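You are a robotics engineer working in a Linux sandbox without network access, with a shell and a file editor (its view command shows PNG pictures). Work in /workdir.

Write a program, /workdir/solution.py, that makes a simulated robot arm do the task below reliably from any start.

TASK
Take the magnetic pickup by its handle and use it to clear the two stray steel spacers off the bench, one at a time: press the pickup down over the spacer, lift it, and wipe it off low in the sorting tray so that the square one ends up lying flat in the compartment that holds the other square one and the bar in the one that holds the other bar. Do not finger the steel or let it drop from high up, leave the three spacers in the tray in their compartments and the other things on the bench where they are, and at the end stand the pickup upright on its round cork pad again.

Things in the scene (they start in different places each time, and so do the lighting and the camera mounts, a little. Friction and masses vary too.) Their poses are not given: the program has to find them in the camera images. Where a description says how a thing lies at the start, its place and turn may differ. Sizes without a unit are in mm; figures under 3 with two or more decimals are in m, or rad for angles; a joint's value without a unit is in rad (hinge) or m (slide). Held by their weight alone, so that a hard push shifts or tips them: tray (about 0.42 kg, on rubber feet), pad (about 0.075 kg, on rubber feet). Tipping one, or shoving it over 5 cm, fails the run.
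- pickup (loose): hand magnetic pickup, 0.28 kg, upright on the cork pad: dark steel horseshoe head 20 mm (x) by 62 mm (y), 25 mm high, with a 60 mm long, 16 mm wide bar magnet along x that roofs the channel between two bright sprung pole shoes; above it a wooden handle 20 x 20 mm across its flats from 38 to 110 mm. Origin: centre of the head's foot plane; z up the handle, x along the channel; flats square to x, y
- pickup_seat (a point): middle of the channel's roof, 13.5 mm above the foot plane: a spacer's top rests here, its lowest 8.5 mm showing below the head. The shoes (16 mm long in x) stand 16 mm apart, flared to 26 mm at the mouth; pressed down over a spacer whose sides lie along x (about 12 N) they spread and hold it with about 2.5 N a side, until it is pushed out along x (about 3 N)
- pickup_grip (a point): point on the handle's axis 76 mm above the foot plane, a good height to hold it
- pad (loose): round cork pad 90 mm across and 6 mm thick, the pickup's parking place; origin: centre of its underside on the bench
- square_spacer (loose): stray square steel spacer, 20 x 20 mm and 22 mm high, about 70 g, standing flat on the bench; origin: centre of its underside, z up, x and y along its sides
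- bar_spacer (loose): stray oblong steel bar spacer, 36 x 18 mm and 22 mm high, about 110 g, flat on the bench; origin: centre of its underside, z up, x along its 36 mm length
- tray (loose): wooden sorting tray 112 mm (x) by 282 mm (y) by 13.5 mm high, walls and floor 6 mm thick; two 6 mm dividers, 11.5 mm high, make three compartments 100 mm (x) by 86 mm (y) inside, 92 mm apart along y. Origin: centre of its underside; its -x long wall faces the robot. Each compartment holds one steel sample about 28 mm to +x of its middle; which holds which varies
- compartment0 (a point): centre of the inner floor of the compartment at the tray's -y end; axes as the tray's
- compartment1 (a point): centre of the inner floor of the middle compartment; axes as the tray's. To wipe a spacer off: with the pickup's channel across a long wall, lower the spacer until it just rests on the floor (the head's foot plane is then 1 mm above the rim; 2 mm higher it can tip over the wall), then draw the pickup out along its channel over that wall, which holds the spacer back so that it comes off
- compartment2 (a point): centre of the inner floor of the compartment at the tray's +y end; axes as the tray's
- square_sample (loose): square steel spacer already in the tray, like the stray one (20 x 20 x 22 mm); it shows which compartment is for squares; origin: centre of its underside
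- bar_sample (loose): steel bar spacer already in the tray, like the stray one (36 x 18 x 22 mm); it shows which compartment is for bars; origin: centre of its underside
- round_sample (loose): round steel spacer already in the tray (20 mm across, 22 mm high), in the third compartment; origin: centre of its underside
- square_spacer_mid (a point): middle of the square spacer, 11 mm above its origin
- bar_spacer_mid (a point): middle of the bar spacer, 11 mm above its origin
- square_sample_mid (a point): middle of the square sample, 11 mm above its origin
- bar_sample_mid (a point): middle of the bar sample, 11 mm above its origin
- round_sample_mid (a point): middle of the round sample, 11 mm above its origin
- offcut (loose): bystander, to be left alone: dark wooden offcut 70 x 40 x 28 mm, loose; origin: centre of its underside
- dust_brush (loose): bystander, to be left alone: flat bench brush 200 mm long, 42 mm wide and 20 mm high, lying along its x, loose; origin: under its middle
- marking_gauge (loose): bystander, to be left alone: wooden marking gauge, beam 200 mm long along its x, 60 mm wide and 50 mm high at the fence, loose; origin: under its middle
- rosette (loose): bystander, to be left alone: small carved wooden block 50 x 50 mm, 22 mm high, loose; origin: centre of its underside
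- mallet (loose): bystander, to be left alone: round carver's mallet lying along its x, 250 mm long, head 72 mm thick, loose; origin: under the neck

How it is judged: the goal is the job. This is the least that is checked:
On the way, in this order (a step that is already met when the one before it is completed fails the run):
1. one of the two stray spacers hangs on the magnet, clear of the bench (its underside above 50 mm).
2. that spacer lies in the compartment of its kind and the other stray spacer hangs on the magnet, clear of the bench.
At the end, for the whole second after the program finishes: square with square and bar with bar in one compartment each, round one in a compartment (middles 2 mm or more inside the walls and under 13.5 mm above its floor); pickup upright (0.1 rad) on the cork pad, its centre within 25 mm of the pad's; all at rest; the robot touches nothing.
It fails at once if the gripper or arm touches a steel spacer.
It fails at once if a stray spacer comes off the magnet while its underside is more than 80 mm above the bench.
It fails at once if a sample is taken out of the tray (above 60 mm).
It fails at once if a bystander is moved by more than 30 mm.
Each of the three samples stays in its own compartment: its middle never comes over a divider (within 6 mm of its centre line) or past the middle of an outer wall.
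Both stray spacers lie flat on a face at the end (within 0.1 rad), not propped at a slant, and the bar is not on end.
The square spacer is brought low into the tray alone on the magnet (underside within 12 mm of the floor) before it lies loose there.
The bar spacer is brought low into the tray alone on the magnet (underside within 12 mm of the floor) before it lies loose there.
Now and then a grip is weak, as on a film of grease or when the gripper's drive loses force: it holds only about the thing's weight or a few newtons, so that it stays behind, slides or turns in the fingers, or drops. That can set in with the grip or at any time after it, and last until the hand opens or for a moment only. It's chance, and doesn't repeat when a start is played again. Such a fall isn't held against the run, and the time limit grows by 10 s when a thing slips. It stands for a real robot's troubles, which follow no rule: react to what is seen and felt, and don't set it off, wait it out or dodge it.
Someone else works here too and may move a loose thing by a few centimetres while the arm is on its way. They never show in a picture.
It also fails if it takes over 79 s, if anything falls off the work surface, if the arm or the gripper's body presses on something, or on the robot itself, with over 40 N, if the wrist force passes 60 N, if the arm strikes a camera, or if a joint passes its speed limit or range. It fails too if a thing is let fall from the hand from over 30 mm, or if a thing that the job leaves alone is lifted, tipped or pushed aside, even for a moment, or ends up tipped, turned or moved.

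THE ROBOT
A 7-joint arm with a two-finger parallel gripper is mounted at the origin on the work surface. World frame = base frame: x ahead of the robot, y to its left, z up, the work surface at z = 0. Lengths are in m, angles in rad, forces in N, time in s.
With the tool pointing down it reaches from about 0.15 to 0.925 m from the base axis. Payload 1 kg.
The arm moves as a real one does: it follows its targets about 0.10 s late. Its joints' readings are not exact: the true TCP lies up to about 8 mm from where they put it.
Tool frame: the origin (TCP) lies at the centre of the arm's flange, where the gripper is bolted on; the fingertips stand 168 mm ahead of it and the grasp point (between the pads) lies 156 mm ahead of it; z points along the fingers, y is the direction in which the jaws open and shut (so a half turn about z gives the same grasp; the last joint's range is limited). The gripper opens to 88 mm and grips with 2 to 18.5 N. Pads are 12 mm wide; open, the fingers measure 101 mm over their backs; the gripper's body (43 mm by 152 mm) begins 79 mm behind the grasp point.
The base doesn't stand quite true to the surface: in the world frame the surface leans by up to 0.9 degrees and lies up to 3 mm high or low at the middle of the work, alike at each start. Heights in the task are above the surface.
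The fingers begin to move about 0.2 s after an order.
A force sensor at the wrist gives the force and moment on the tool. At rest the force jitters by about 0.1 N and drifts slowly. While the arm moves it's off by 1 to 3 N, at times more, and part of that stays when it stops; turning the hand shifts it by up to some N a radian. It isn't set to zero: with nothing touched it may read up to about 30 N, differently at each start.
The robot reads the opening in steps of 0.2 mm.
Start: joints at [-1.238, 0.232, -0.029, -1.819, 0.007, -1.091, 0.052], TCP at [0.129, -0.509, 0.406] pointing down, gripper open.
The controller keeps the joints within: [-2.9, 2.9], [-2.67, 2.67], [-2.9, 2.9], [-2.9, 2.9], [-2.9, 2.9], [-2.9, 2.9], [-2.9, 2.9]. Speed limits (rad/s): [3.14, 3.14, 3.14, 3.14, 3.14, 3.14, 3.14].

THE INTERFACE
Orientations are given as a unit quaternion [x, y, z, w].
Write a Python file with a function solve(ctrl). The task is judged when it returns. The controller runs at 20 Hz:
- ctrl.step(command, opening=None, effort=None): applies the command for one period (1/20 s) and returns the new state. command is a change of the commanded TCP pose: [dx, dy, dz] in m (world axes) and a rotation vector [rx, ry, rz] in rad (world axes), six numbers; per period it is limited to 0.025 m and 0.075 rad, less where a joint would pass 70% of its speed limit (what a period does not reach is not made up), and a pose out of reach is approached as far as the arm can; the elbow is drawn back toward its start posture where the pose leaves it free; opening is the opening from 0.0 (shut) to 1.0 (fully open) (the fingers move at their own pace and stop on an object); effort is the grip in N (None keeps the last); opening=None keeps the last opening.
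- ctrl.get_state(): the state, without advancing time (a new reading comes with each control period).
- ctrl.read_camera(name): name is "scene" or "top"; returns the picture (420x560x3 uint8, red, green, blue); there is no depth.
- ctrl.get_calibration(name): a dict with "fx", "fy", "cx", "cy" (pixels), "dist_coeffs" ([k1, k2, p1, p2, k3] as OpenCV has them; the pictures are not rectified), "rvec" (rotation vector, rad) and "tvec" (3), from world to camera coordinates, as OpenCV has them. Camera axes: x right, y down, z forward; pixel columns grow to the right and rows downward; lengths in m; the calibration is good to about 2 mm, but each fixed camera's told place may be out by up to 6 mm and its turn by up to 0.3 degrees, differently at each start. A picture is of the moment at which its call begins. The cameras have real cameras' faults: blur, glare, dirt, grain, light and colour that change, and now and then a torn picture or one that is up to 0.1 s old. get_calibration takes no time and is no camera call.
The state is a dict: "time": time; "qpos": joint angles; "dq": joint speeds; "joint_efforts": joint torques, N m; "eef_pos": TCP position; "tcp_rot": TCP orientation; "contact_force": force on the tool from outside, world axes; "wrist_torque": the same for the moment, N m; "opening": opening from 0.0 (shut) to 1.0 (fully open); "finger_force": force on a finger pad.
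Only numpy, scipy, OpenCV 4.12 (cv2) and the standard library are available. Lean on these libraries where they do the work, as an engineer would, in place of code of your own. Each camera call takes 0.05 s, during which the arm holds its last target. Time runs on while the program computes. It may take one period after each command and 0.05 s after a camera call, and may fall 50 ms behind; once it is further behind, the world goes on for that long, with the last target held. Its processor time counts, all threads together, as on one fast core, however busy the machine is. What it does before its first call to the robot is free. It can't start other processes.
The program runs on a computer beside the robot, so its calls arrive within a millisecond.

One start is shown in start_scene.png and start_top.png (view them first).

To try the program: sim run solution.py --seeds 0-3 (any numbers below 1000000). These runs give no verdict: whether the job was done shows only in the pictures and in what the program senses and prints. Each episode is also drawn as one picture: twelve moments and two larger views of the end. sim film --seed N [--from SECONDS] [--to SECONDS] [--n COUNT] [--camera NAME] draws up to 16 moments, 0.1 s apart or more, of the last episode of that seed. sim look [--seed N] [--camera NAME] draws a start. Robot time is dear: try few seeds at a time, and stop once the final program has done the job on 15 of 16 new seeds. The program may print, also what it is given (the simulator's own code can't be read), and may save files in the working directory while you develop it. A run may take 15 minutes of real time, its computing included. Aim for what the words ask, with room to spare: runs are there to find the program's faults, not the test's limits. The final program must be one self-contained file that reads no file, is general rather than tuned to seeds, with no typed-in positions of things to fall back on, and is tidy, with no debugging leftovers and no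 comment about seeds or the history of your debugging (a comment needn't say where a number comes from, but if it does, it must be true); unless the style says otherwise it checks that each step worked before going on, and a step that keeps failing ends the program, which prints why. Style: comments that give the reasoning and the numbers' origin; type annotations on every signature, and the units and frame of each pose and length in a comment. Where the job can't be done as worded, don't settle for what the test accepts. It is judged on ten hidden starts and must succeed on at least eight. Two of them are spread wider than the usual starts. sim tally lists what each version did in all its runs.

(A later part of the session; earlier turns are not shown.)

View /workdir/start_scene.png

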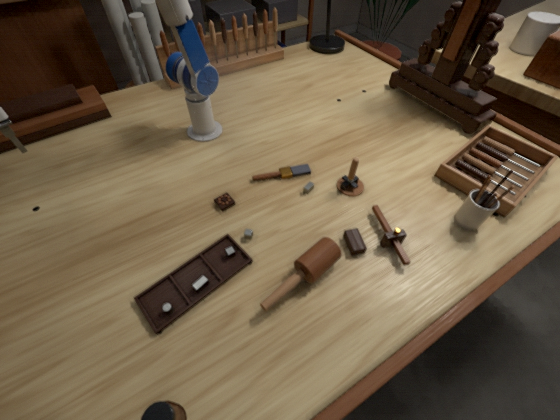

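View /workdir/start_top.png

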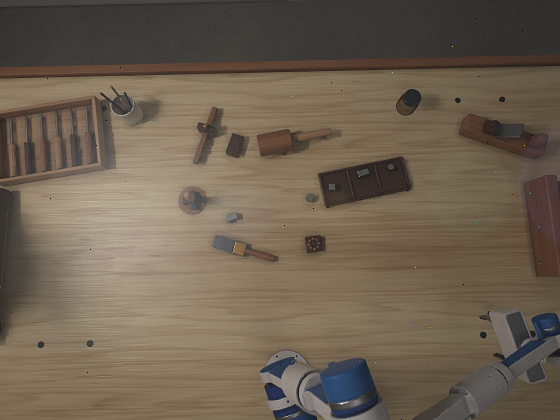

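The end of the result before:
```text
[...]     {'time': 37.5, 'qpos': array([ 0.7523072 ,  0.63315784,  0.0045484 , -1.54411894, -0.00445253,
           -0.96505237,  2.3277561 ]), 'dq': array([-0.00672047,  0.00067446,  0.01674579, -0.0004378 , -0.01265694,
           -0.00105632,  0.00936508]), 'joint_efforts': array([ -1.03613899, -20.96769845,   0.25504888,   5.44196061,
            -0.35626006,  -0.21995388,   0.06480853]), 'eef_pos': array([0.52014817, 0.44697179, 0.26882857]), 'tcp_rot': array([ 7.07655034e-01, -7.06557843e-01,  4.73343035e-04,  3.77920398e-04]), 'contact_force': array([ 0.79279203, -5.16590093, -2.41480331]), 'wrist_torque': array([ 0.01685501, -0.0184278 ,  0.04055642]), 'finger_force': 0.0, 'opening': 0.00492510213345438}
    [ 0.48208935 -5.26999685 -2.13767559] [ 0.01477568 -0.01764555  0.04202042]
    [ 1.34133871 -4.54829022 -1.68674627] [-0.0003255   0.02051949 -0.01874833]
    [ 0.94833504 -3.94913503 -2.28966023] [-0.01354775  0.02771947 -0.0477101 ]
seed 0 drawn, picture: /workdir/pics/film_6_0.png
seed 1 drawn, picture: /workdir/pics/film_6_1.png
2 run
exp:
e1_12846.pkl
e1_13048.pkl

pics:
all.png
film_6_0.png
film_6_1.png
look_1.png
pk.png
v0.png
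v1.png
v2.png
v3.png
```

```bash
cd /workdir; ls -l exp; sim film --seed 0 --from 32 --to 37 --n 4
```

View /workdir/pics/film_6_0.png

```text
total 131072
-rw-r--r-- 1 agent agent 67108864 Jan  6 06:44 e1_12846.pkl
-rw-r--r-- 1 agent agent 67108864 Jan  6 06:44 e1_13048.pkl
picture: /workdir/pics/part_0_0.png
```

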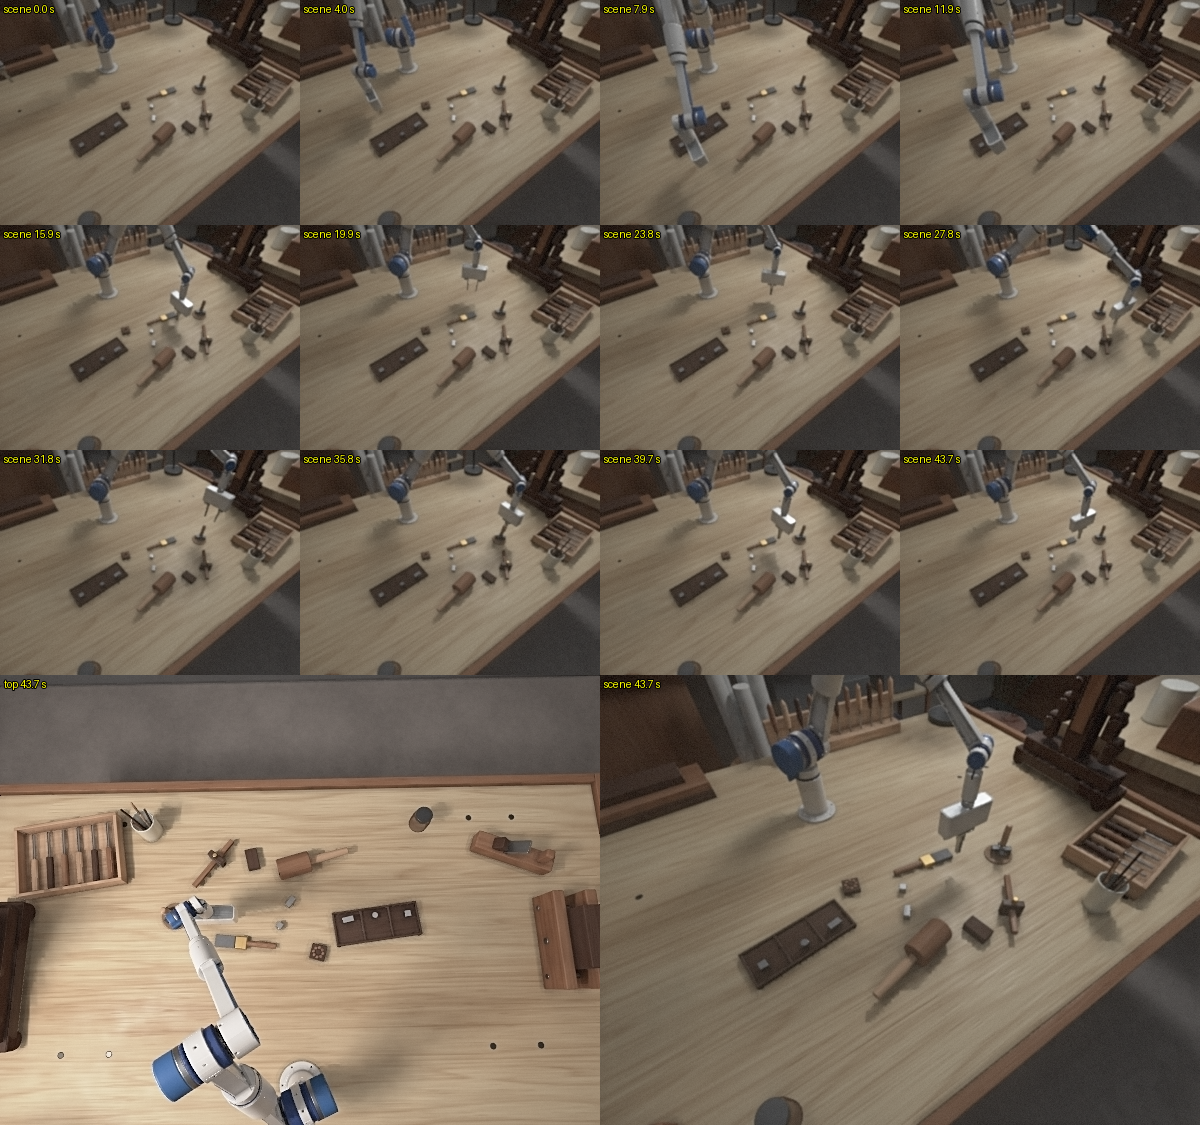

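```bash
cd /workdir; cat > rec.py <<'E'
import pickle,glob,numpy as np,cv2,io
for f in sorted(glob.glob('data/c*.pkl')): print(f,pickle.load(open(f,'rb'))['cal']['top']['tvec'])
for f,o in(('exp/e1_12846.pkl',0),('exp/e1_13048.pkl',1)):
    u=pickle._Unpickler(open(f,'rb'))
    try:u.load()
    except Exception as e: print(type(e))
    st=[x for m in u.metastack for x in m]+u.stack
    cal=[x for x in st if isinstance(x,dict) and 'scene' in x and isinstance(x['scene'],dict)][0]
    log=[x for x in st if isinstance(x,list) and len(x)>300][0]
    shots=[x for x in st if isinstance(x,tuple) and len(x)==3 and isinstance(x[0],str) and isinstance(x[1],dict)]
    print(len(log),[s[0] for s in shots])
    pickle.dump(dict(cal=cal,log=log,shots=shots),open(f'exp/e1s{o}.pkl','wb'))
E
python3 rec.py; cat > v5.py <<'E'
import pickle,numpy as np,cv2
from scipy.spatial.transform import Rotation as Ro
d=pickle.load(open('exp/e1s0.pkl','rb'))
out=[]
for t,s,im in d['shots'][1:13]:
  for n in('scene','top'):
    c=d['cal'][n];K=np.array([[c['fx'],0,c['cx']],[0,c['fy'],c['cy']],[0,0,1]])
    R=Ro.from_quat(s['tcp_rot']);o=s['opening']*.044
    P=s['eef_pos']+R.apply([[0,0,.12],[0,o,.168],[0,-o,.168]]+[[a,b,.077] for a in(-.0215,.0215) for b in(-.076,.076)])
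    uv=cv2.projectPoints(P,c['rvec'],c['tvec'],K,c['dist_coeffs'])[0][:,0]
    x,y=np.round(uv[0]).astype(int)-[37,40]
    I=cv2.resize(np.mean(im[n],0).astype(np.uint8)[y:y+74,x:x+74],None,fx=6,fy=6,interpolation=cv2.INTER_CUBIC)
    for p in uv[1:]: cv2.circle(I,tuple(np.round((p-[x,y]+.5)*6-.5).astype(int)),2,(255,0,0),-1)
    out.append(I)
cv2.imwrite('pics/all.png',np.vstack([np.hstack(out[i:i+4]) for i in range(0,20,4)])[...,::-1])
L=d['log']
for i in list(range(0,130,2)):
    p,q,s=L[i];print(round(s['time'],2),p.round(4),((s['eef_pos']-p)*1e3).round(1),s['contact_force'].round(2),s['wrist_torque'].round(3),round(s['opening'],3))
E
python3 v5.py
```

View /workdir/pics/all.png

```text
data/c0_876.pkl [0.00882652 0.55415274 1.32301048]
data/c1_877.pkl [0.03374959 0.56732564 1.30483959]
data/c2_879.pkl [0.05076897 0.57390827 1.30986608]
data/c3_874.pkl [0.00936892 0.57209969 1.28456692]
<class 'EOFError'>
766 ['start', 'open', 'touch', 'open', 'touch', 'open', 'touch', 'open', 'touch', 'open', 'touch', 'above', 'around', 'closed', 'lift']
<class 'EOFError'>
766 ['start', 'open', 'touch', 'open', 'touch', 'open', 'touch', 'open', 'touch', 'open', 'touch', 'above', 'around', 'closed', 'lift']
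0.35 [ 0.1301 -0.5077  0.4049] [-0.8 -1.   0.4] [ 3.03  5.68 -9.16] [ 0.184 -0.013  0.051] 1.0
0.45 [ 0.1361 -0.5004  0.4018] [-5.6 -7.1  2.8] [ 2.83  5.09 -8.72] [0.156 0.008 0.049] 1.0
0.55 [ 0.1471 -0.487   0.3962] [-10.9 -12.7   5. ] [  2.38   5.49 -10.14] [0.169 0.018 0.057] 0.953
0.65 [ 0.162  -0.4688  0.3886] [-14.5 -17.    6.9] [ 2.26  6.41 -8.93] [0.166 0.008 0.062] 0.771
0.75 [ 0.1797 -0.447   0.3795] [-17.  -20.2   8.3] [ 1.02  4.34 -8.32] [0.192 0.004 0.044] 0.625
0.85 [ 0.1994 -0.423   0.3695] [-18.5 -22.3   9.3] [ 3.14  4.1  -8.96] [ 0.176 -0.011  0.055] 0.603
0.95 [ 0.2198 -0.3981  0.359 ] [-19.1 -23.1   9.7] [  2.24   4.38 -10.05] [ 0.199 -0.013  0.042] 0.601
1.05 [ 0.2399 -0.3735  0.3487] [-18.8 -22.8   9.7] [ 3.02  5.64 -8.94] [ 0.202 -0.029  0.05 ] 0.601
1.15 [ 0.2587 -0.3504  0.3391] [-17.6 -21.4   9.1] [ 3.8   5.57 -9.31] [ 0.205 -0.022  0.054] 0.601
1.25 [ 0.2752 -0.3303  0.3307] [-15.4 -18.7   8.1] [ 2.87  5.58 -9.2 ] [ 0.201 -0.037  0.055] 0.601
1.35 [ 0.2883 -0.3143  0.324 ] [-12.4 -14.9   6.8] [  2.84   6.4  -10.83] [ 0.214 -0.031  0.056] 0.601
1.45 [ 0.2969 -0.3038  0.3196] [-8.5 -9.8  5.5] [ 3.31  4.7  -9.44] [ 0.228 -0.029  0.051] 0.601
1.55 [ 0.3   -0.3    0.318] [-3.6 -3.7  3. ] [ 3.37  6.12 -9.34] [ 0.233 -0.047  0.052] 0.601
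1.65 [ 0.3    -0.3     0.3054] [ 0.3  0.  12.7] [ 3.77  6.29 -8.22] [ 0.236 -0.054  0.061] 0.601
1.75 [ 0.3    -0.3     0.2763] [ 1.4 -0.3 27.5] [ 3.32  6.24 -8.83] [ 0.219 -0.013  0.059] 0.601
1.85 [ 0.3    -0.3     0.2439] [ 1.  -0.4 31.1] [ 4.14  5.18 -9.57] [ 0.201 -0.03   0.056] 0.601
1.95 [ 0.3    -0.3     0.2214] [ 0.4 -0.  21.9] [  4.76   5.49 -10.32] [ 0.225 -0.027  0.063] 0.601
2.05 [ 0.3   -0.3    0.218] [-0.3  0.5  4.5] [  4.2    5.54 -10.07] [ 0.217 -0.041  0.045] 0.601
2.15 [ 0.3   -0.3    0.218] [-0.2  0.2  0.2] [ 3.23  5.66 -9.89] [ 0.201 -0.037  0.067] 0.601
2.25 [ 0.3   -0.3    0.218] [-0.4  0.3  0.3] [ 3.1   5.72 -9.42] [ 0.222 -0.018  0.063] 0.601
2.65 [ 0.3    -0.3     0.2168] [-0.  -0.1  2.1] [ 3.42  5.54 -9.56] [ 0.223 -0.018  0.053] 0.601
2.75 [ 0.3    -0.3     0.2089] [ 0.4 -0.5  8.5] [ 3.25  5.93 -9.41] [ 0.222 -0.031  0.065] 0.601
2.85 [ 0.3    -0.3     0.1976] [ 1.1 -1.1 12.1] [ 3.51  4.67 -8.59] [ 0.191 -0.03   0.053] 0.554
2.95 [ 0.3    -0.3     0.1874] [ 0.6 -0.7 10.3] [ 3.7   5.58 -8.77] [ 0.21  -0.033  0.053] 0.369
3.05 [ 0.3   -0.3    0.183] [ 0.1 -0.2  4.5] [ 3.47  4.95 -9.07] [ 0.217 -0.036  0.055] 0.16
3.15 [ 0.3   -0.3    0.183] [-0.1 -0.1  0.4] [ 3.38  5.25 -9.85] [ 0.194 -0.022  0.047] 0.022
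3.25 [ 0.3   -0.3    0.183] [-0.2 -0.   0.3] [ 3.36  5.21 -9.12] [ 0.211 -0.033  0.058] 0.005
3.35 [ 0.3   -0.3    0.183] [-0.4  0.2  0.3] [ 3.24  5.2  -9.  ] [ 0.221 -0.026  0.059] 0.005
3.45 [ 0.3   -0.3    0.183] [-0.5  0.3  0.4] [ 3.15  5.34 -9.21] [ 0.21  -0.021  0.052] 0.005
3.55 [ 0.3   -0.3    0.183] [-0.4  0.2  0.6] [ 3.23  5.32 -9.31] [ 0.222 -0.03   0.062] 0.005
3.65 [ 0.3   -0.3    0.183] [-0.2 -0.   0.9] [ 3.05  5.44 -9.46] [ 0.21  -0.021  0.059] 0.005
3.75 [ 0.3   -0.3    0.182] [-0.1 -0.1  1.8] [ 3.19  5.54 -9.67] [ 0.218 -0.021  0.058] 0.005
3.85 [ 0.3   -0.3    0.181] [-0.1 -0.1  1.8] [ 3.27  5.31 -9.17] [ 0.205 -0.025  0.057] 0.005
3.95 [ 0.3  -0.3   0.18] [-0.1 -0.1  1.7] [ 3.12  5.63 -9.36] [ 0.207 -0.026  0.053] 0.005
4.05 [ 0.3   -0.3    0.179] [-0.  -0.1  1.6] [ 3.19  5.61 -9.29] [ 0.226 -0.032  0.055] 0.005
4.15 [ 0.3   -0.3    0.178] [-0.  -0.2  1.6] [ 3.16  5.62 -9.18] [ 0.223 -0.027  0.059] 0.005
4.25 [ 0.3   -0.3    0.177] [-0.  -0.2  1.6] [ 3.51  5.4  -8.99] [ 0.203 -0.036  0.06 ] 0.005
4.35 [ 0.3   -0.3    0.176] [-0.  -0.2  1.6] [ 3.25  5.2  -9.57] [ 0.211 -0.022  0.064] 0.005
4.45 [ 0.3   -0.3    0.175] [-0.  -0.2  1.6] [ 3.38  5.64 -9.55] [ 0.211 -0.025  0.054] 0.005
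4.55 [ 0.3   -0.3    0.174] [-0.  -0.2  1.6] [ 3.49  5.71 -9.17] [ 0.206 -0.029  0.049] 0.005
4.65 [ 0.3   -0.3    0.173] [-0.  -0.2  1.6] [ 3.33  5.5  -9.29] [ 0.208 -0.027  0.067] 0.005
4.75 [ 0.3    -0.3     0.1725] [ 0.1 -0.3  1.6] [1.94 7.55 0.69] [0.63  0.19  0.054] 0.005
4.85 [ 0.3    -0.3     0.1725] [ 0.  -0.2  1.6] [ 2.02  7.42 -0.08] [0.595 0.19  0.056] 0.005
4.95 [ 0.3    -0.3     0.1725] [-0.  -0.2  1.6] [ 2.05  7.67 -0.42] [0.595 0.184 0.055] 0.005
5.35 [ 0.3    -0.3     0.1818] [ 0.  -0.2 -7.4] [ 3.45  5.55 -9.35] [ 0.204 -0.051  0.057] 0.005
5.45 [ 0.3    -0.3     0.2053] [ -0.5   0.3 -21.6] [ 2.79  5.51 -9.85] [ 0.223 -0.025  0.061] 0.005
5.55 [ 0.3    -0.3     0.2369] [ -0.4   0.2 -29.5] [ 3.17  6.05 -8.27] [ 0.218 -0.034  0.055] 0.005
5.65 [ 0.3  -0.3   0.27] [ -0.   -0.2 -30.8] [ 2.44  5.47 -8.61] [ 0.208 -0.018  0.052] 0.005
5.75 [ 0.3    -0.3     0.2983] [  0.3  -0.4 -26.2] [ 3.58  4.55 -8.53] [ 0.217 -0.032  0.063] 0.005
5.85 [ 0.3    -0.3     0.3155] [  0.5  -0.5 -15.8] [ 3.5   5.03 -9.12] [ 0.221 -0.016  0.053] 0.005
5.95 [ 0.3011 -0.3     0.318 ] [-0.4 -0.6 -2.3] [ 4.14  5.36 -8.27] [ 0.212 -0.025  0.059] 0.005
6.05 [ 0.3092 -0.3     0.318 ] [-7.1 -0.3  0.7] [ 2.74  5.6  -9.1 ] [0.235 0.017 0.051] 0.005
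6.15 [ 0.3244 -0.3     0.318 ] [-14.8  -0.7   0.6] [ 2.5   5.66 -8.83] [ 0.219 -0.001  0.057] 0.052
6.25 [ 0.3455 -0.3     0.318 ] [-19.5  -0.8   0.6] [ 1.99  5.11 -8.97] [ 0.212 -0.004  0.058] 0.236
6.35 [ 0.3714 -0.3     0.318 ] [-23.2  -0.7   0.6] [ 2.39  5.06 -8.45] [ 0.212 -0.008  0.046] 0.443
6.45 [ 0.4009 -0.3     0.318 ] [-26.4  -0.7   0.5] [ 2.79  5.88 -9.61] [ 0.21  -0.007  0.058] 0.579
6.55 [ 0.433 -0.3    0.318] [-28.7  -0.7   0.5] [ 1.45  4.19 -9.73] [ 0.206 -0.021  0.058] 0.598
6.65 [ 0.4665 -0.3     0.318 ] [-29.9  -0.6   0.4] [ 4.19  4.98 -9.59] [ 0.215 -0.018  0.051] 0.601
6.75 [ 0.5003 -0.3     0.318 ] [-30.1  -0.6   0.3] [ 3.28  4.96 -9.09] [ 0.201 -0.02   0.06 ] 0.601
6.85 [ 0.5333 -0.3     0.318 ] [-29.3  -0.5   0.2] [ 4.56  5.18 -7.95] [ 0.22  -0.027  0.057] 0.601
6.95 [ 0.5642 -0.3     0.318 ] [-27.5  -0.4   0.1] [ 2.81  5.43 -8.57] [ 0.209 -0.024  0.048] 0.601
7.05 [ 0.5921 -0.3     0.318 ] [-24.6  -0.3  -0.1] [ 3.32  4.67 -8.49] [ 0.204 -0.022  0.057] 0.601
7.15 [ 0.6157 -0.3     0.318 ] [-20.8  -0.1  -0.3] [ 3.95  6.17 -7.88] [ 0.204 -0.047  0.057] 0.601
7.25 [ 0.634 -0.3    0.318] [-15.9  -0.   -0.5] [  2.96   5.78 -10.2 ] [ 0.205 -0.039  0.05 ] 0.601
7.35 [ 0.6458 -0.3     0.318 ] [-10.    0.1  -0.7] [ 4.24  5.43 -8.55] [ 0.214 -0.056  0.065] 0.601
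```

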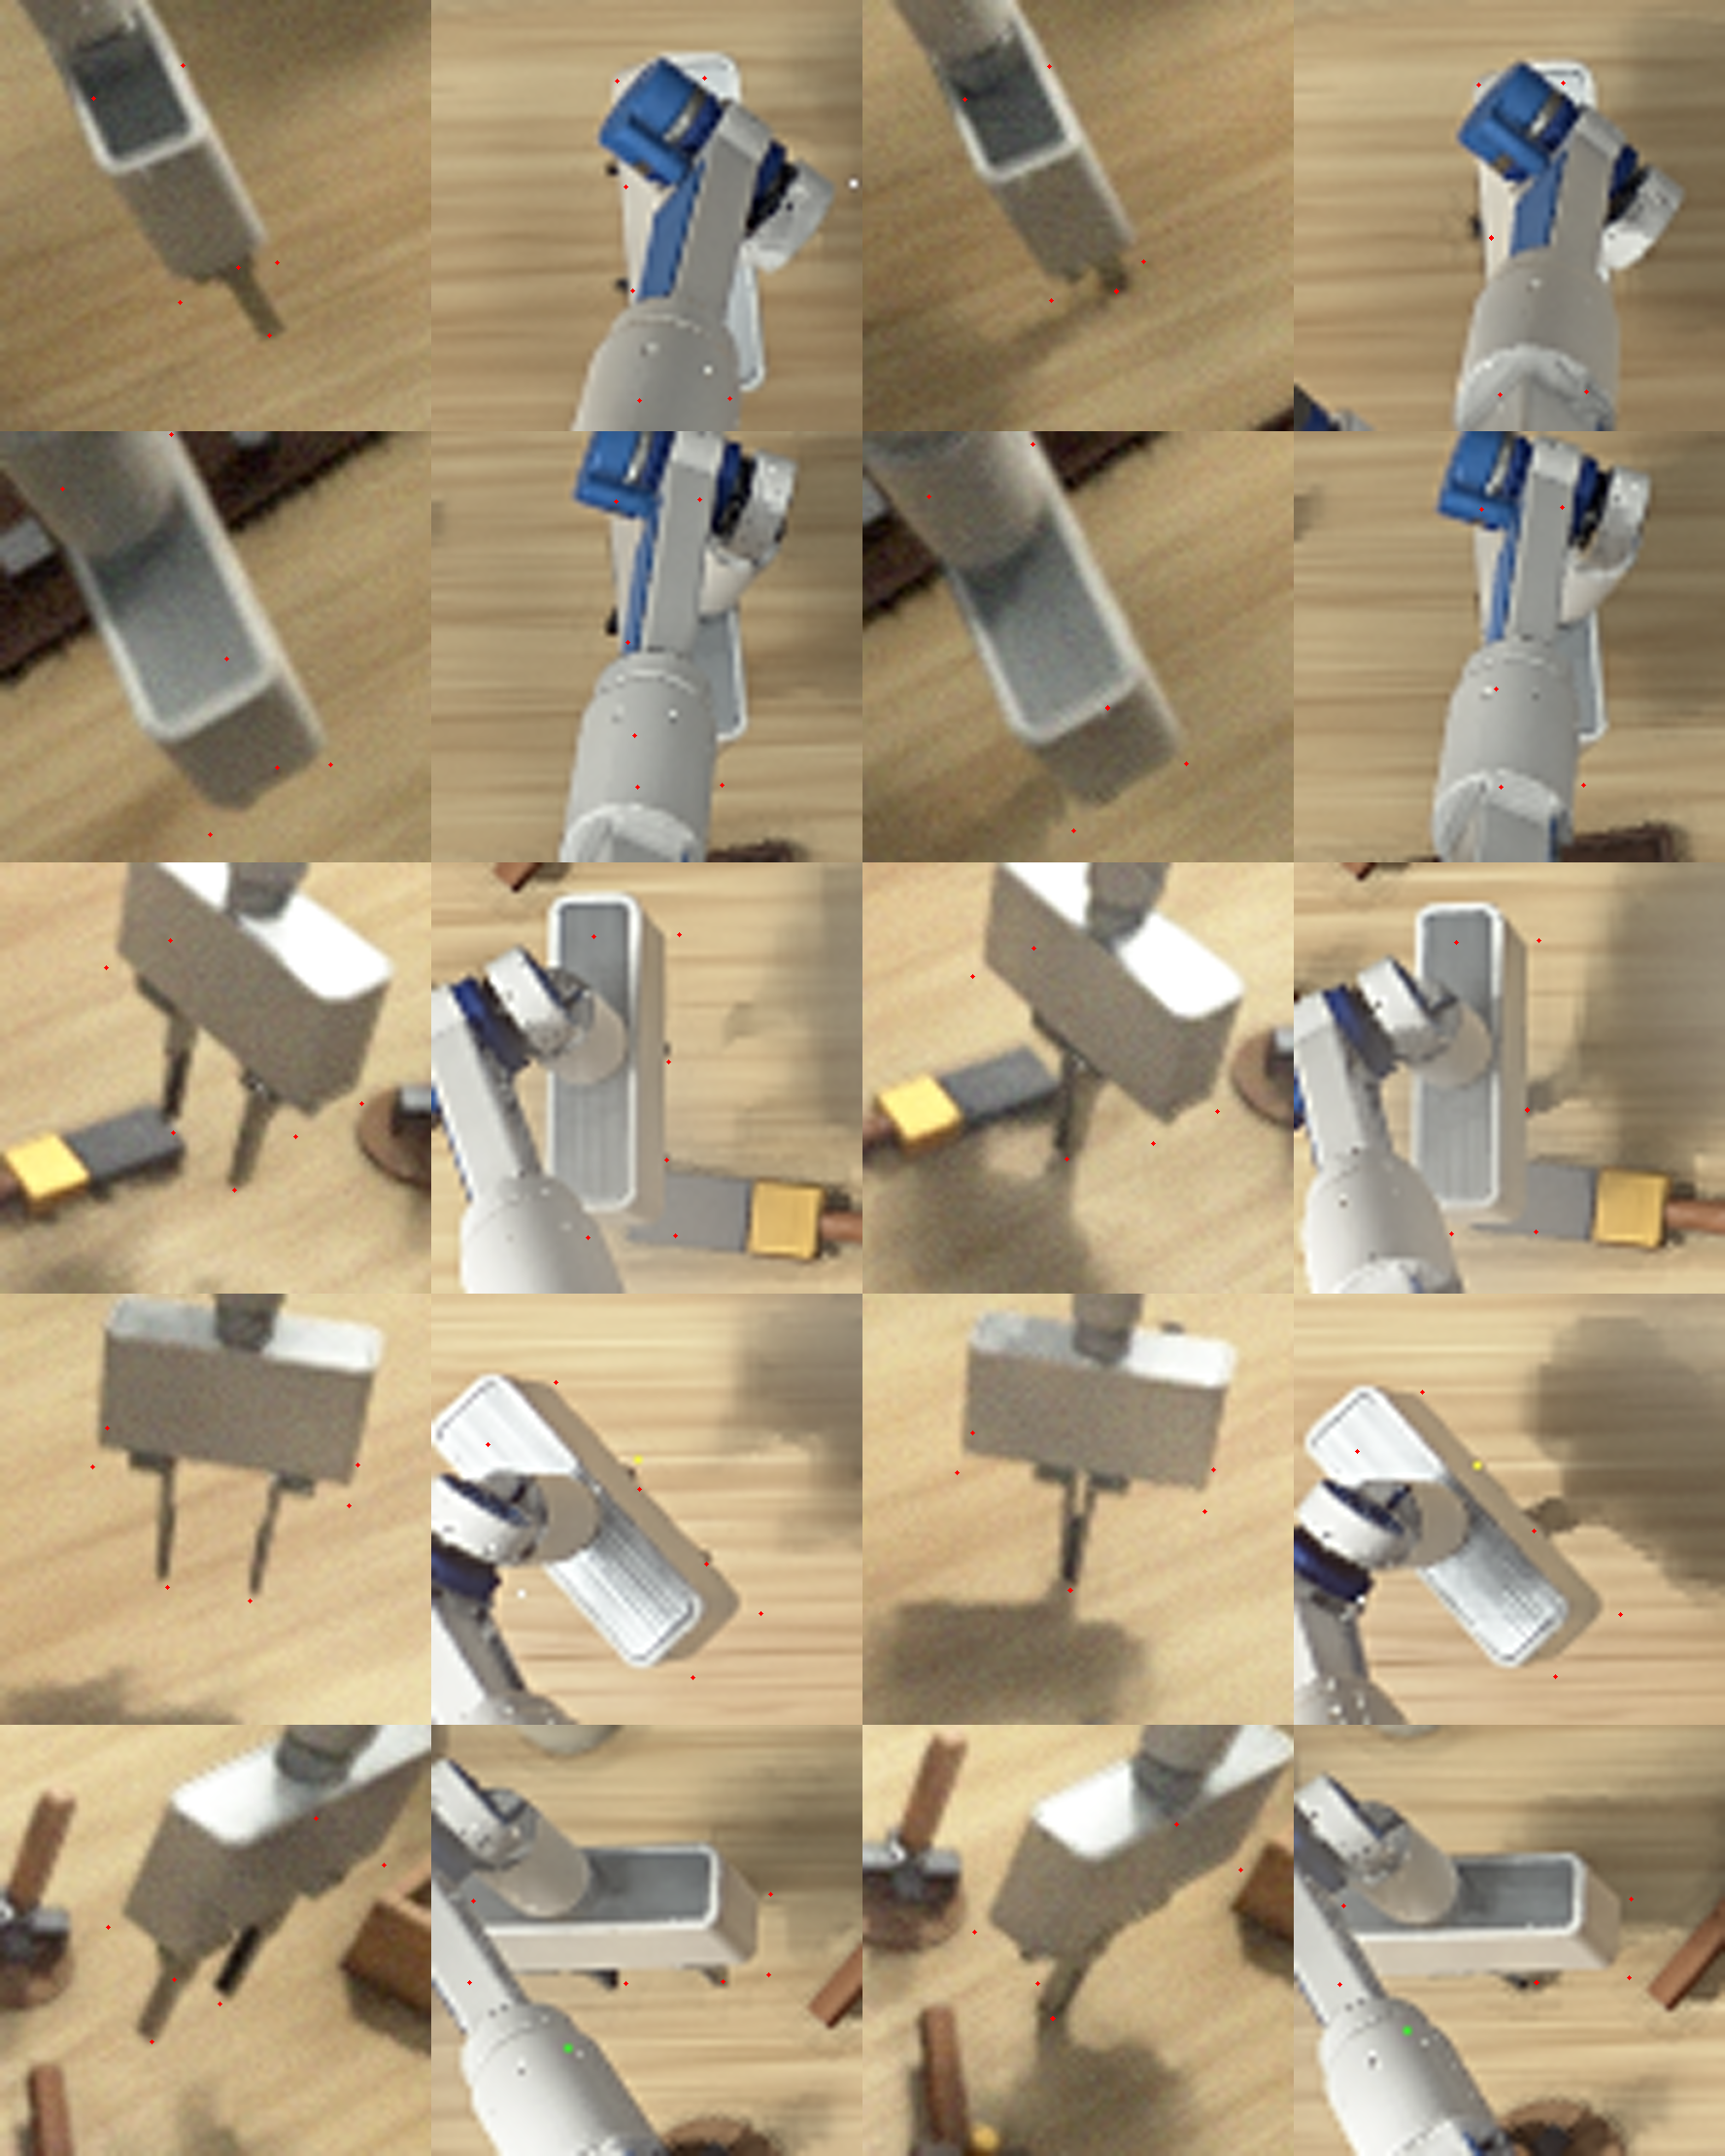

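```bash
cd /workdir; cat > v6.py <<'E'
import pickle,numpy as np,cv2
d=pickle.load(open('exp/e1s1.pkl','rb'))
out=[]
for k in (0,4,8,11,12,13):
  t,s,im=d['shots'][k]
  for n in('scene','top'):
    c=d['cal'][n];K=np.array([[c['fx'],0,c['cx']],[0,c['fy'],c['cy']],[0,0,1]])
    uv=cv2.projectPoints(np.array([[.52,.447,.08]]),c['rvec'],c['tvec'],K,c['dist_coeffs'])[0][:,0]
    x,y=np.round(uv[0]).astype(int)-[37,40]
    out.append(cv2.resize(np.mean(im[n],0).astype(np.uint8)[y:y+74,x:x+74],None,fx=6,fy=6,interpolation=cv2.INTER_CUBIC))
cv2.imwrite('pics/all.png',np.vstack([np.hstack(out[i:i+4]) for i in range(0,12,4)])[...,::-1])
E
python3 v6.py
```

View /workdir/pics/all.png

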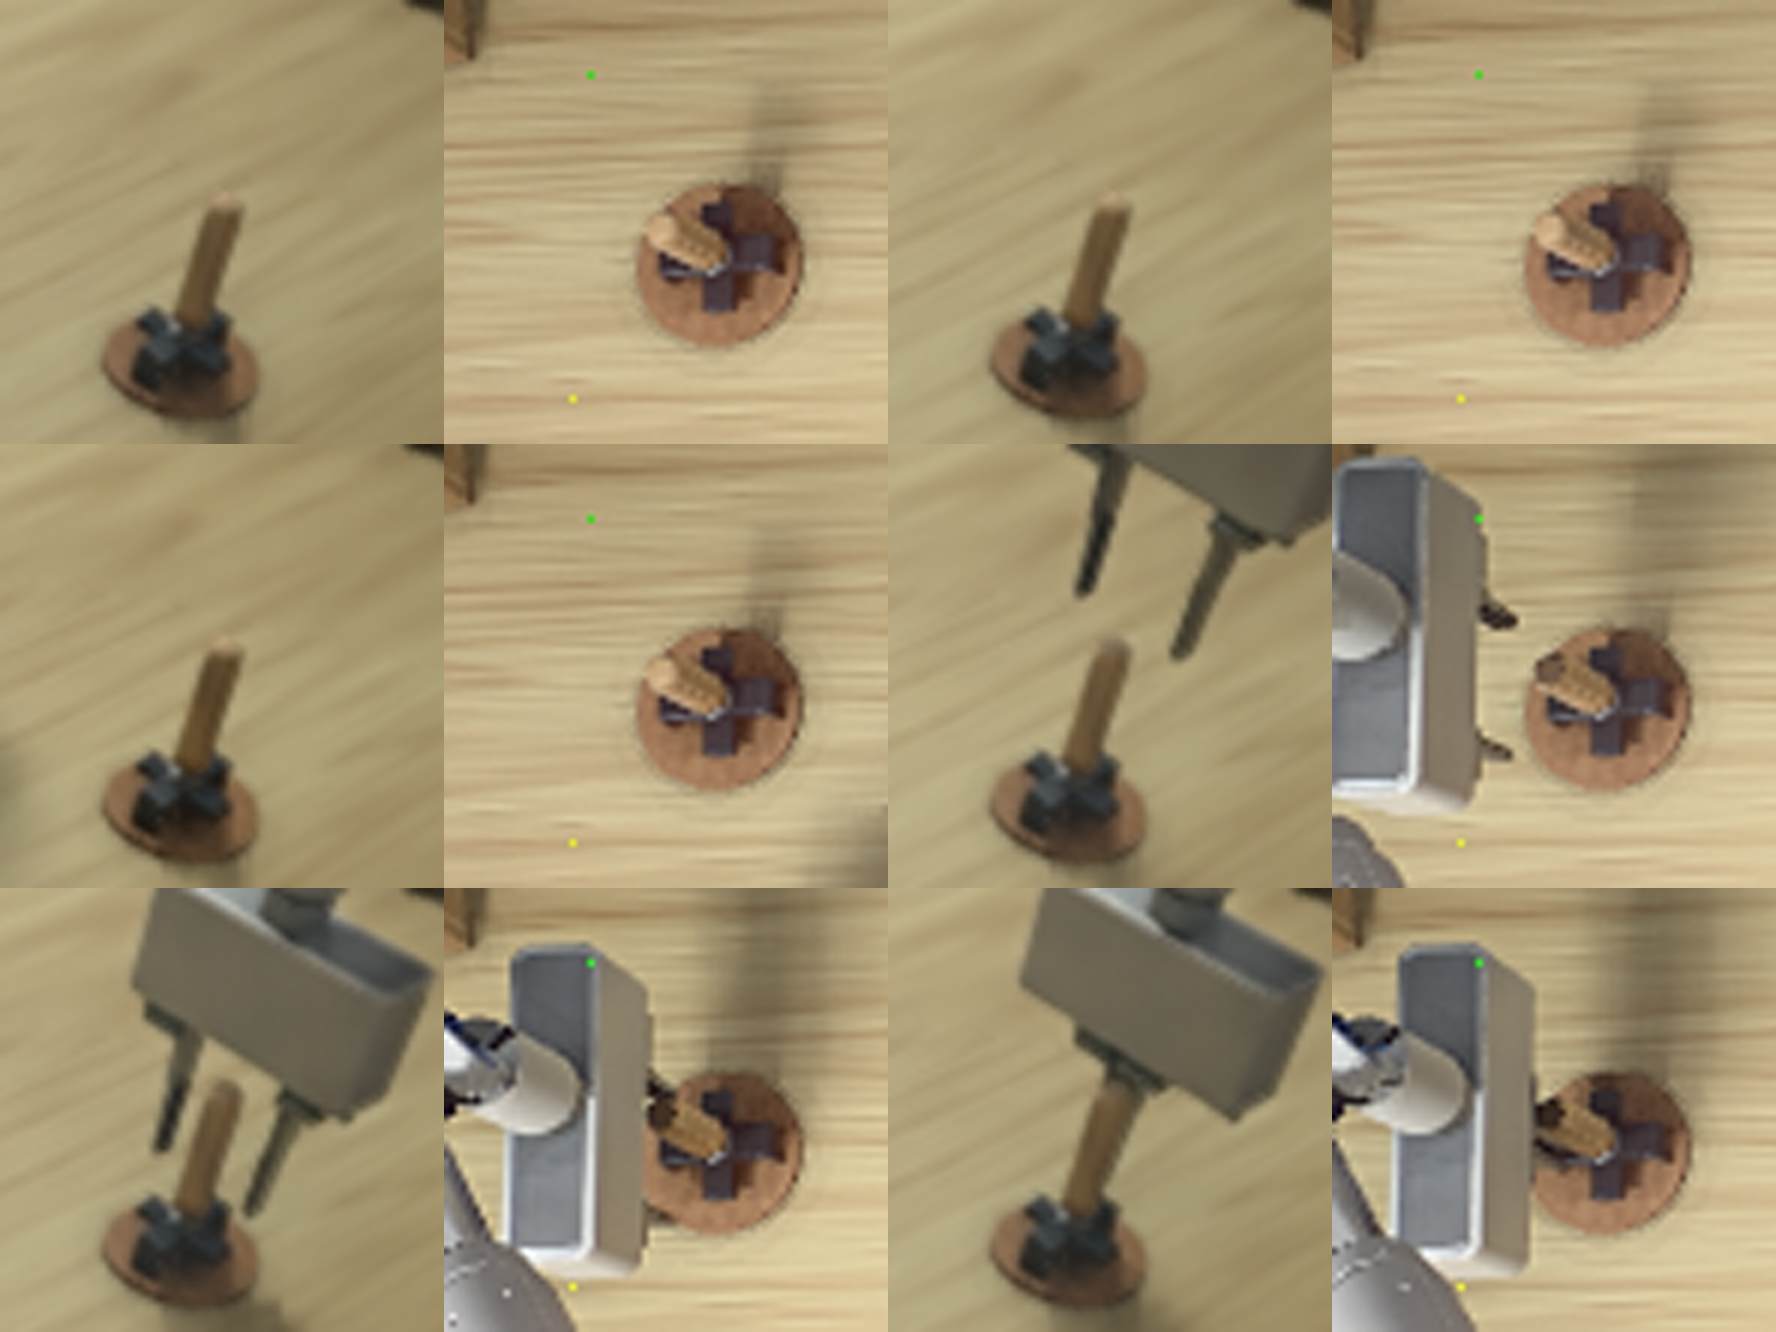

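```bash
cd /workdir; cat > selfcal.py <<'E'
import pickle,glob,cv2,numpy as np,copy
refs=[pickle.load(open(f,'rb')) for f in sorted(glob.glob('data/c*.pkl'))]
sift=cv2.SIFT_create(contrastThreshold=.015)
def feat(im):
    g=cv2.GaussianBlur(im.astype(np.float32).mean(2),(0,0),.7); g=g/(cv2.GaussianBlur(g,(0,0),25)+10)
    k,d=sift.detectAndCompute(np.clip(g*150,0,255).astype(np.uint8),None);return np.array([p.pt for p in k]),d
def Kof(c):return np.array([[c['fx'],0,c['cx']],[0,c['fy'],c['cy']],[0,0,1]])
R={}
for n in('top','scene'):
    R[n]=[]
    for r in refs:
        c=r['cal'][n];p,d=feat(np.mean(r['img'][n],0));M=cv2.Rodrigues(c['rvec'])[0];o=-M.T@c['tvec']
        v=np.c_[(p-[c['cx'],c['cy']])/c['fx'],np.ones(len(p))]@M;P=o-v*(o[2]-.01)/v[:,2:]
        ok=(v[:,2]<0)&(P[:,0]<.98)&(P[:,0]>-.3)&(abs(P[:,1])<1.0)&~((P[:,0]>.25)&(P[:,0]<.85)&(P[:,1]>-.42)&(P[:,1]<.5))&~((P[:,0]<.2)&(P[:,1]<.1)&(P[:,1]>-.9)&(n=='top'))
        R[n].append((P[ok],d[ok],p[ok]))
for s in range(100,140):
    out={'cal':{},'img':{}};m=[]
    for n in('top','scene'):
        im=cv2.imread(f'looks/{n}_{s}.png')[...,::-1].copy();p,d=feat(im);A=[];B=[]
        for P,D,q in R[n]:
            for a,b in cv2.BFMatcher().knnMatch(D,d,2):
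                if a.distance<.8*b.distance and np.linalg.norm(q[a.queryIdx]-p[a.trainIdx])<45:A.append(P[a.queryIdx]);B.append(p[a.trainIdx])
        c=copy.deepcopy(refs[0]['cal'][n]);A=np.array(A);B=np.array(B)
        from scipy.optimize import least_squares
        x0=np.r_[c['rvec'],c['tvec']];x=x0
        for sc in(15,5,2):
            x=least_squares(lambda x:np.r_[(cv2.projectPoints(A,x[:3],x[3:],Kof(c),c['dist_coeffs'])[0][:,0]-B).ravel(),(x-x0)*30],x,loss='cauchy',f_scale=sc).x
        c['rvec'],c['tvec']=x[:3],x[3:];out['cal'][n]=c;out['img'][n]=[im];m.append((len(A),(-cv2.Rodrigues(x[:3])[0].T@x[3:]).round(3)))
    print(s,m);pickle.dump(out,open(f'data/l{s}.pkl','wb'))
E
python3 selfcal.py; python3 - <<'E'
import pickle,numpy as np
d=pickle.load(open('/workdir/exp/e1s0.pkl','rb'));L=d['log']
for i in range(1,len(L)):
    p,q,s=L[i]
    if s['eef_pos'][2]<.181 and abs(s['contact_force'][2]+9.3)>.7 and p[2]<.18: print(i,p.round(4),round(s['eef_pos'][2],4),s['contact_force'].round(1))
E
```

```text
100 [(104, array([ 0.321, -0.046,  1.406])), (139, array([ 1.   , -0.256,  0.691]))]
101 [(40, array([0.28 , 0.002, 1.362])), (62, array([ 0.977, -0.247,  0.718]))]
102 [(50, array([ 0.255, -0.048,  1.383])), (56, array([ 1.011, -0.263,  0.711]))]
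103 [(93, array([ 0.268, -0.02 ,  1.369])), (166, array([ 0.974, -0.247,  0.704]))]
104 [(27, array([0.294, 0.109, 1.362])), (54, array([ 0.997, -0.241,  0.685]))]
105 [(155, array([0.288, 0.026, 1.376])), (151, array([ 0.974, -0.271,  0.706]))]
106 [(129, array([0.302, 0.006, 1.403])), (167, array([ 0.971, -0.275,  0.697]))]
107 [(67, array([0.295, 0.003, 1.41 ])), (101, array([ 0.986, -0.232,  0.713]))]
108 [(100, array([0.338, 0.048, 1.378])), (88, array([ 0.984, -0.234,  0.687]))]
109 [(56, array([0.309, 0.015, 1.389])), (31, array([ 0.987, -0.256,  0.708]))]
110 [(56, array([ 0.258, -0.056,  1.367])), (53, array([ 0.948, -0.304,  0.701]))]
111 [(26, array([0.376, 0.038, 1.421])), (50, array([ 0.988, -0.235,  0.709]))]
112 [(103, array([ 0.306, -0.008,  1.39 ])), (83, array([ 0.994, -0.259,  0.701]))]
113 [(45, array([0.241, 0.016, 1.399])), (67, array([ 1.006, -0.243,  0.708]))]
114 [(139, array([0.328, 0.016, 1.377])), (171, array([ 0.99, -0.24,  0.7 ]))]
115 [(53, array([0.288, 0.02 , 1.371])), (83, array([ 0.99 , -0.251,  0.692]))]
116 [(109, array([0.313, 0.012, 1.375])), (149, array([ 1.001, -0.253,  0.68 ]))]
117 [(25, array([0.339, 0.02 , 1.392])), (35, array([ 0.965, -0.356,  0.593]))]
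118 [(104, array([0.32 , 0.011, 1.401])), (162, array([ 0.97 , -0.243,  0.671]))]
119 [(47, array([ 0.273, -0.012,  1.365])), (82, array([ 0.979, -0.269,  0.681]))]
120 [(32, array([0.295, 0.058, 1.4  ])), (70, array([ 0.984, -0.282,  0.674]))]
121 [(96, array([0.281, 0.014, 1.385])), (85, array([ 0.973, -0.255,  0.702]))]
122 [(109, array([0.268, 0.008, 1.402])), (111, array([ 0.973, -0.272,  0.694]))]
123 [(100, array([0.266, 0.031, 1.394])), (130, array([ 0.982, -0.277,  0.688]))]
124 [(40, array([0.37 , 0.02 , 1.408])), (29, array([ 0.987, -0.267,  0.692]))]
125 [(115, array([ 3.280e-01, -1.000e-03,  1.404e+00])), (175, array([ 0.969, -0.261,  0.694]))]
126 [(93, array([ 3.03e-01, -1.00e-03,  1.40e+00])), (86, array([ 0.992, -0.275,  0.657]))]
127 [(83, array([0.307, 0.023, 1.393])), (92, array([ 0.978, -0.274,  0.707]))]
128 [(30, array([0.36 , 0.032, 1.402])), (63, array([ 1.012, -0.213,  0.707]))]
129 [(23, array([0.319, 0.079, 1.414])), (37, array([ 1.006, -0.262,  0.696]))]
130 [(123, array([ 0.313, -0.01 ,  1.418])), (117, array([ 0.993, -0.265,  0.667]))]
131 [(44, array([0.248, 0.086, 1.388])), (64, array([ 1.006, -0.261,  0.704]))]
132 [(142, array([0.32, 0.02, 1.39])), (195, array([ 0.997, -0.239,  0.689]))]
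133 [(105, array([0.297, 0.002, 1.409])), (153, array([ 0.979, -0.274,  0.682]))]
134 [(27, array([0.379, 0.018, 1.413])), (26, array([ 0.964, -0.291,  0.716]))]
135 [(83, array([0.259, 0.002, 1.382])), (148, array([ 1.009, -0.272,  0.694]))]
136 [(72, array([0.346, 0.005, 1.395])), (92, array([ 0.994, -0.266,  0.688]))]
137 [(80, array([0.282, 0.015, 1.4  ])), (108, array([ 0.96 , -0.289,  0.709]))]
138 [(139, array([ 0.335, -0.004,  1.414])), (174, array([ 0.994, -0.257,  0.705]))]
139 [(74, array([0.329, 0.042, 1.408])), (43, array([ 0.984, -0.274,  0.717]))]
81 [ 0.3    -0.3     0.1725] 0.1742 [ 3.   6.1 -4.4]
82 [ 0.3    -0.3     0.1725] 0.1741 [1.9 7.6 0.7]
83 [ 0.3    -0.3     0.1725] 0.1741 [2.  7.8 0.1]
84 [ 0.3    -0.3     0.1725] 0.1741 [ 2.   7.4 -0.1]
85 [ 0.3    -0.3     0.1725] 0.1741 [ 2.1  7.6 -0.4]
86 [ 0.3    -0.3     0.1725] 0.1741 [ 2.   7.7 -0.4]
87 [ 0.3   -0.3    0.175] 0.1741 [ 2.   7.8 -0.7]
181 [ 0.65   -0.3     0.1755] 0.1775 [ 3.   5.6 -6.1]
182 [ 0.65  -0.3    0.175] 0.1775 [ 2.1  6.  -4.9]
183 [ 0.65  -0.3    0.175] 0.1774 [ 1.2  6.7 -3.1]
184 [ 0.65  -0.3    0.175] 0.1774 [ 1.   6.9 -2.8]
185 [ 0.65  -0.3    0.175] 0.1775 [ 1.   6.9 -2.7]
186 [ 0.65  -0.3    0.175] 0.1774 [ 1.1  6.9 -2.9]
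187 [ 0.65  -0.3    0.175] 0.1775 [ 1.3  6.9 -2.8]
188 [ 0.65   -0.3     0.1774] 0.1774 [ 1.1  6.7 -3.2]
308 [0.5    0.25   0.1715] 0.1731 [ 2.8  5.5 -8.2]
309 [0.5   0.25  0.171] 0.173 [ 1.3  4.8 -3.8]
310 [0.5   0.25  0.171] 0.173 [ 0.9  4.7 -1.7]
311 [0.5   0.25  0.171] 0.173 [ 0.4  4.5 -1.4]
312 [0.5   0.25  0.171] 0.173 [ 0.6  4.6 -1.6]
313 [0.5   0.25  0.171] 0.173 [ 0.7  4.5 -1.7]
314 [0.5   0.25  0.171] 0.173 [ 0.9  4.6 -2.1]
315 [0.5    0.25   0.1735] 0.173 [ 0.7  4.6 -1.9]
410 [0.3    0.35   0.1695] 0.1713 [ 1.   5.3 -3.1]
411 [0.3    0.35   0.1695] 0.1712 [-0.   4.1 -0. ]
412 [0.3    0.35   0.1695] 0.1712 [-0.2  4.   0.1]
413 [0.3    0.35   0.1695] 0.1713 [-0.1  4.2 -0.4]
414 [0.3    0.35   0.1695] 0.1712 [ 0.1  4.1 -0.6]
415 [0.3    0.35   0.1695] 0.1713 [-0.1  4.1 -0.6]
416 [0.3   0.35  0.172] 0.1712 [-0.   4.  -0.6]
516 [0.65   0.42   0.1725] 0.1744 [ 0.6  4.8 -7.1]
517 [0.65  0.42  0.172] 0.1744 [-0.4  4.2 -5.5]
518 [0.65   0.42   0.1715] 0.1744 [-1.1  4.  -3.9]
519 [0.65   0.42   0.1715] 0.1744 [-1.6  3.5 -2.1]
520 [0.65   0.42   0.1715] 0.1743 [-2.2  3.6 -2.1]
521 [0.65   0.42   0.1715] 0.1743 [-2.1  3.4 -2.2]
522 [0.65   0.42   0.1715] 0.1744 [-1.7  3.4 -2.5]
523 [0.65   0.42   0.1715] 0.1744 [-1.8  3.3 -2.8]
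524 [0.65  0.42  0.174] 0.1744 [-2.   3.3 -2.5]
```

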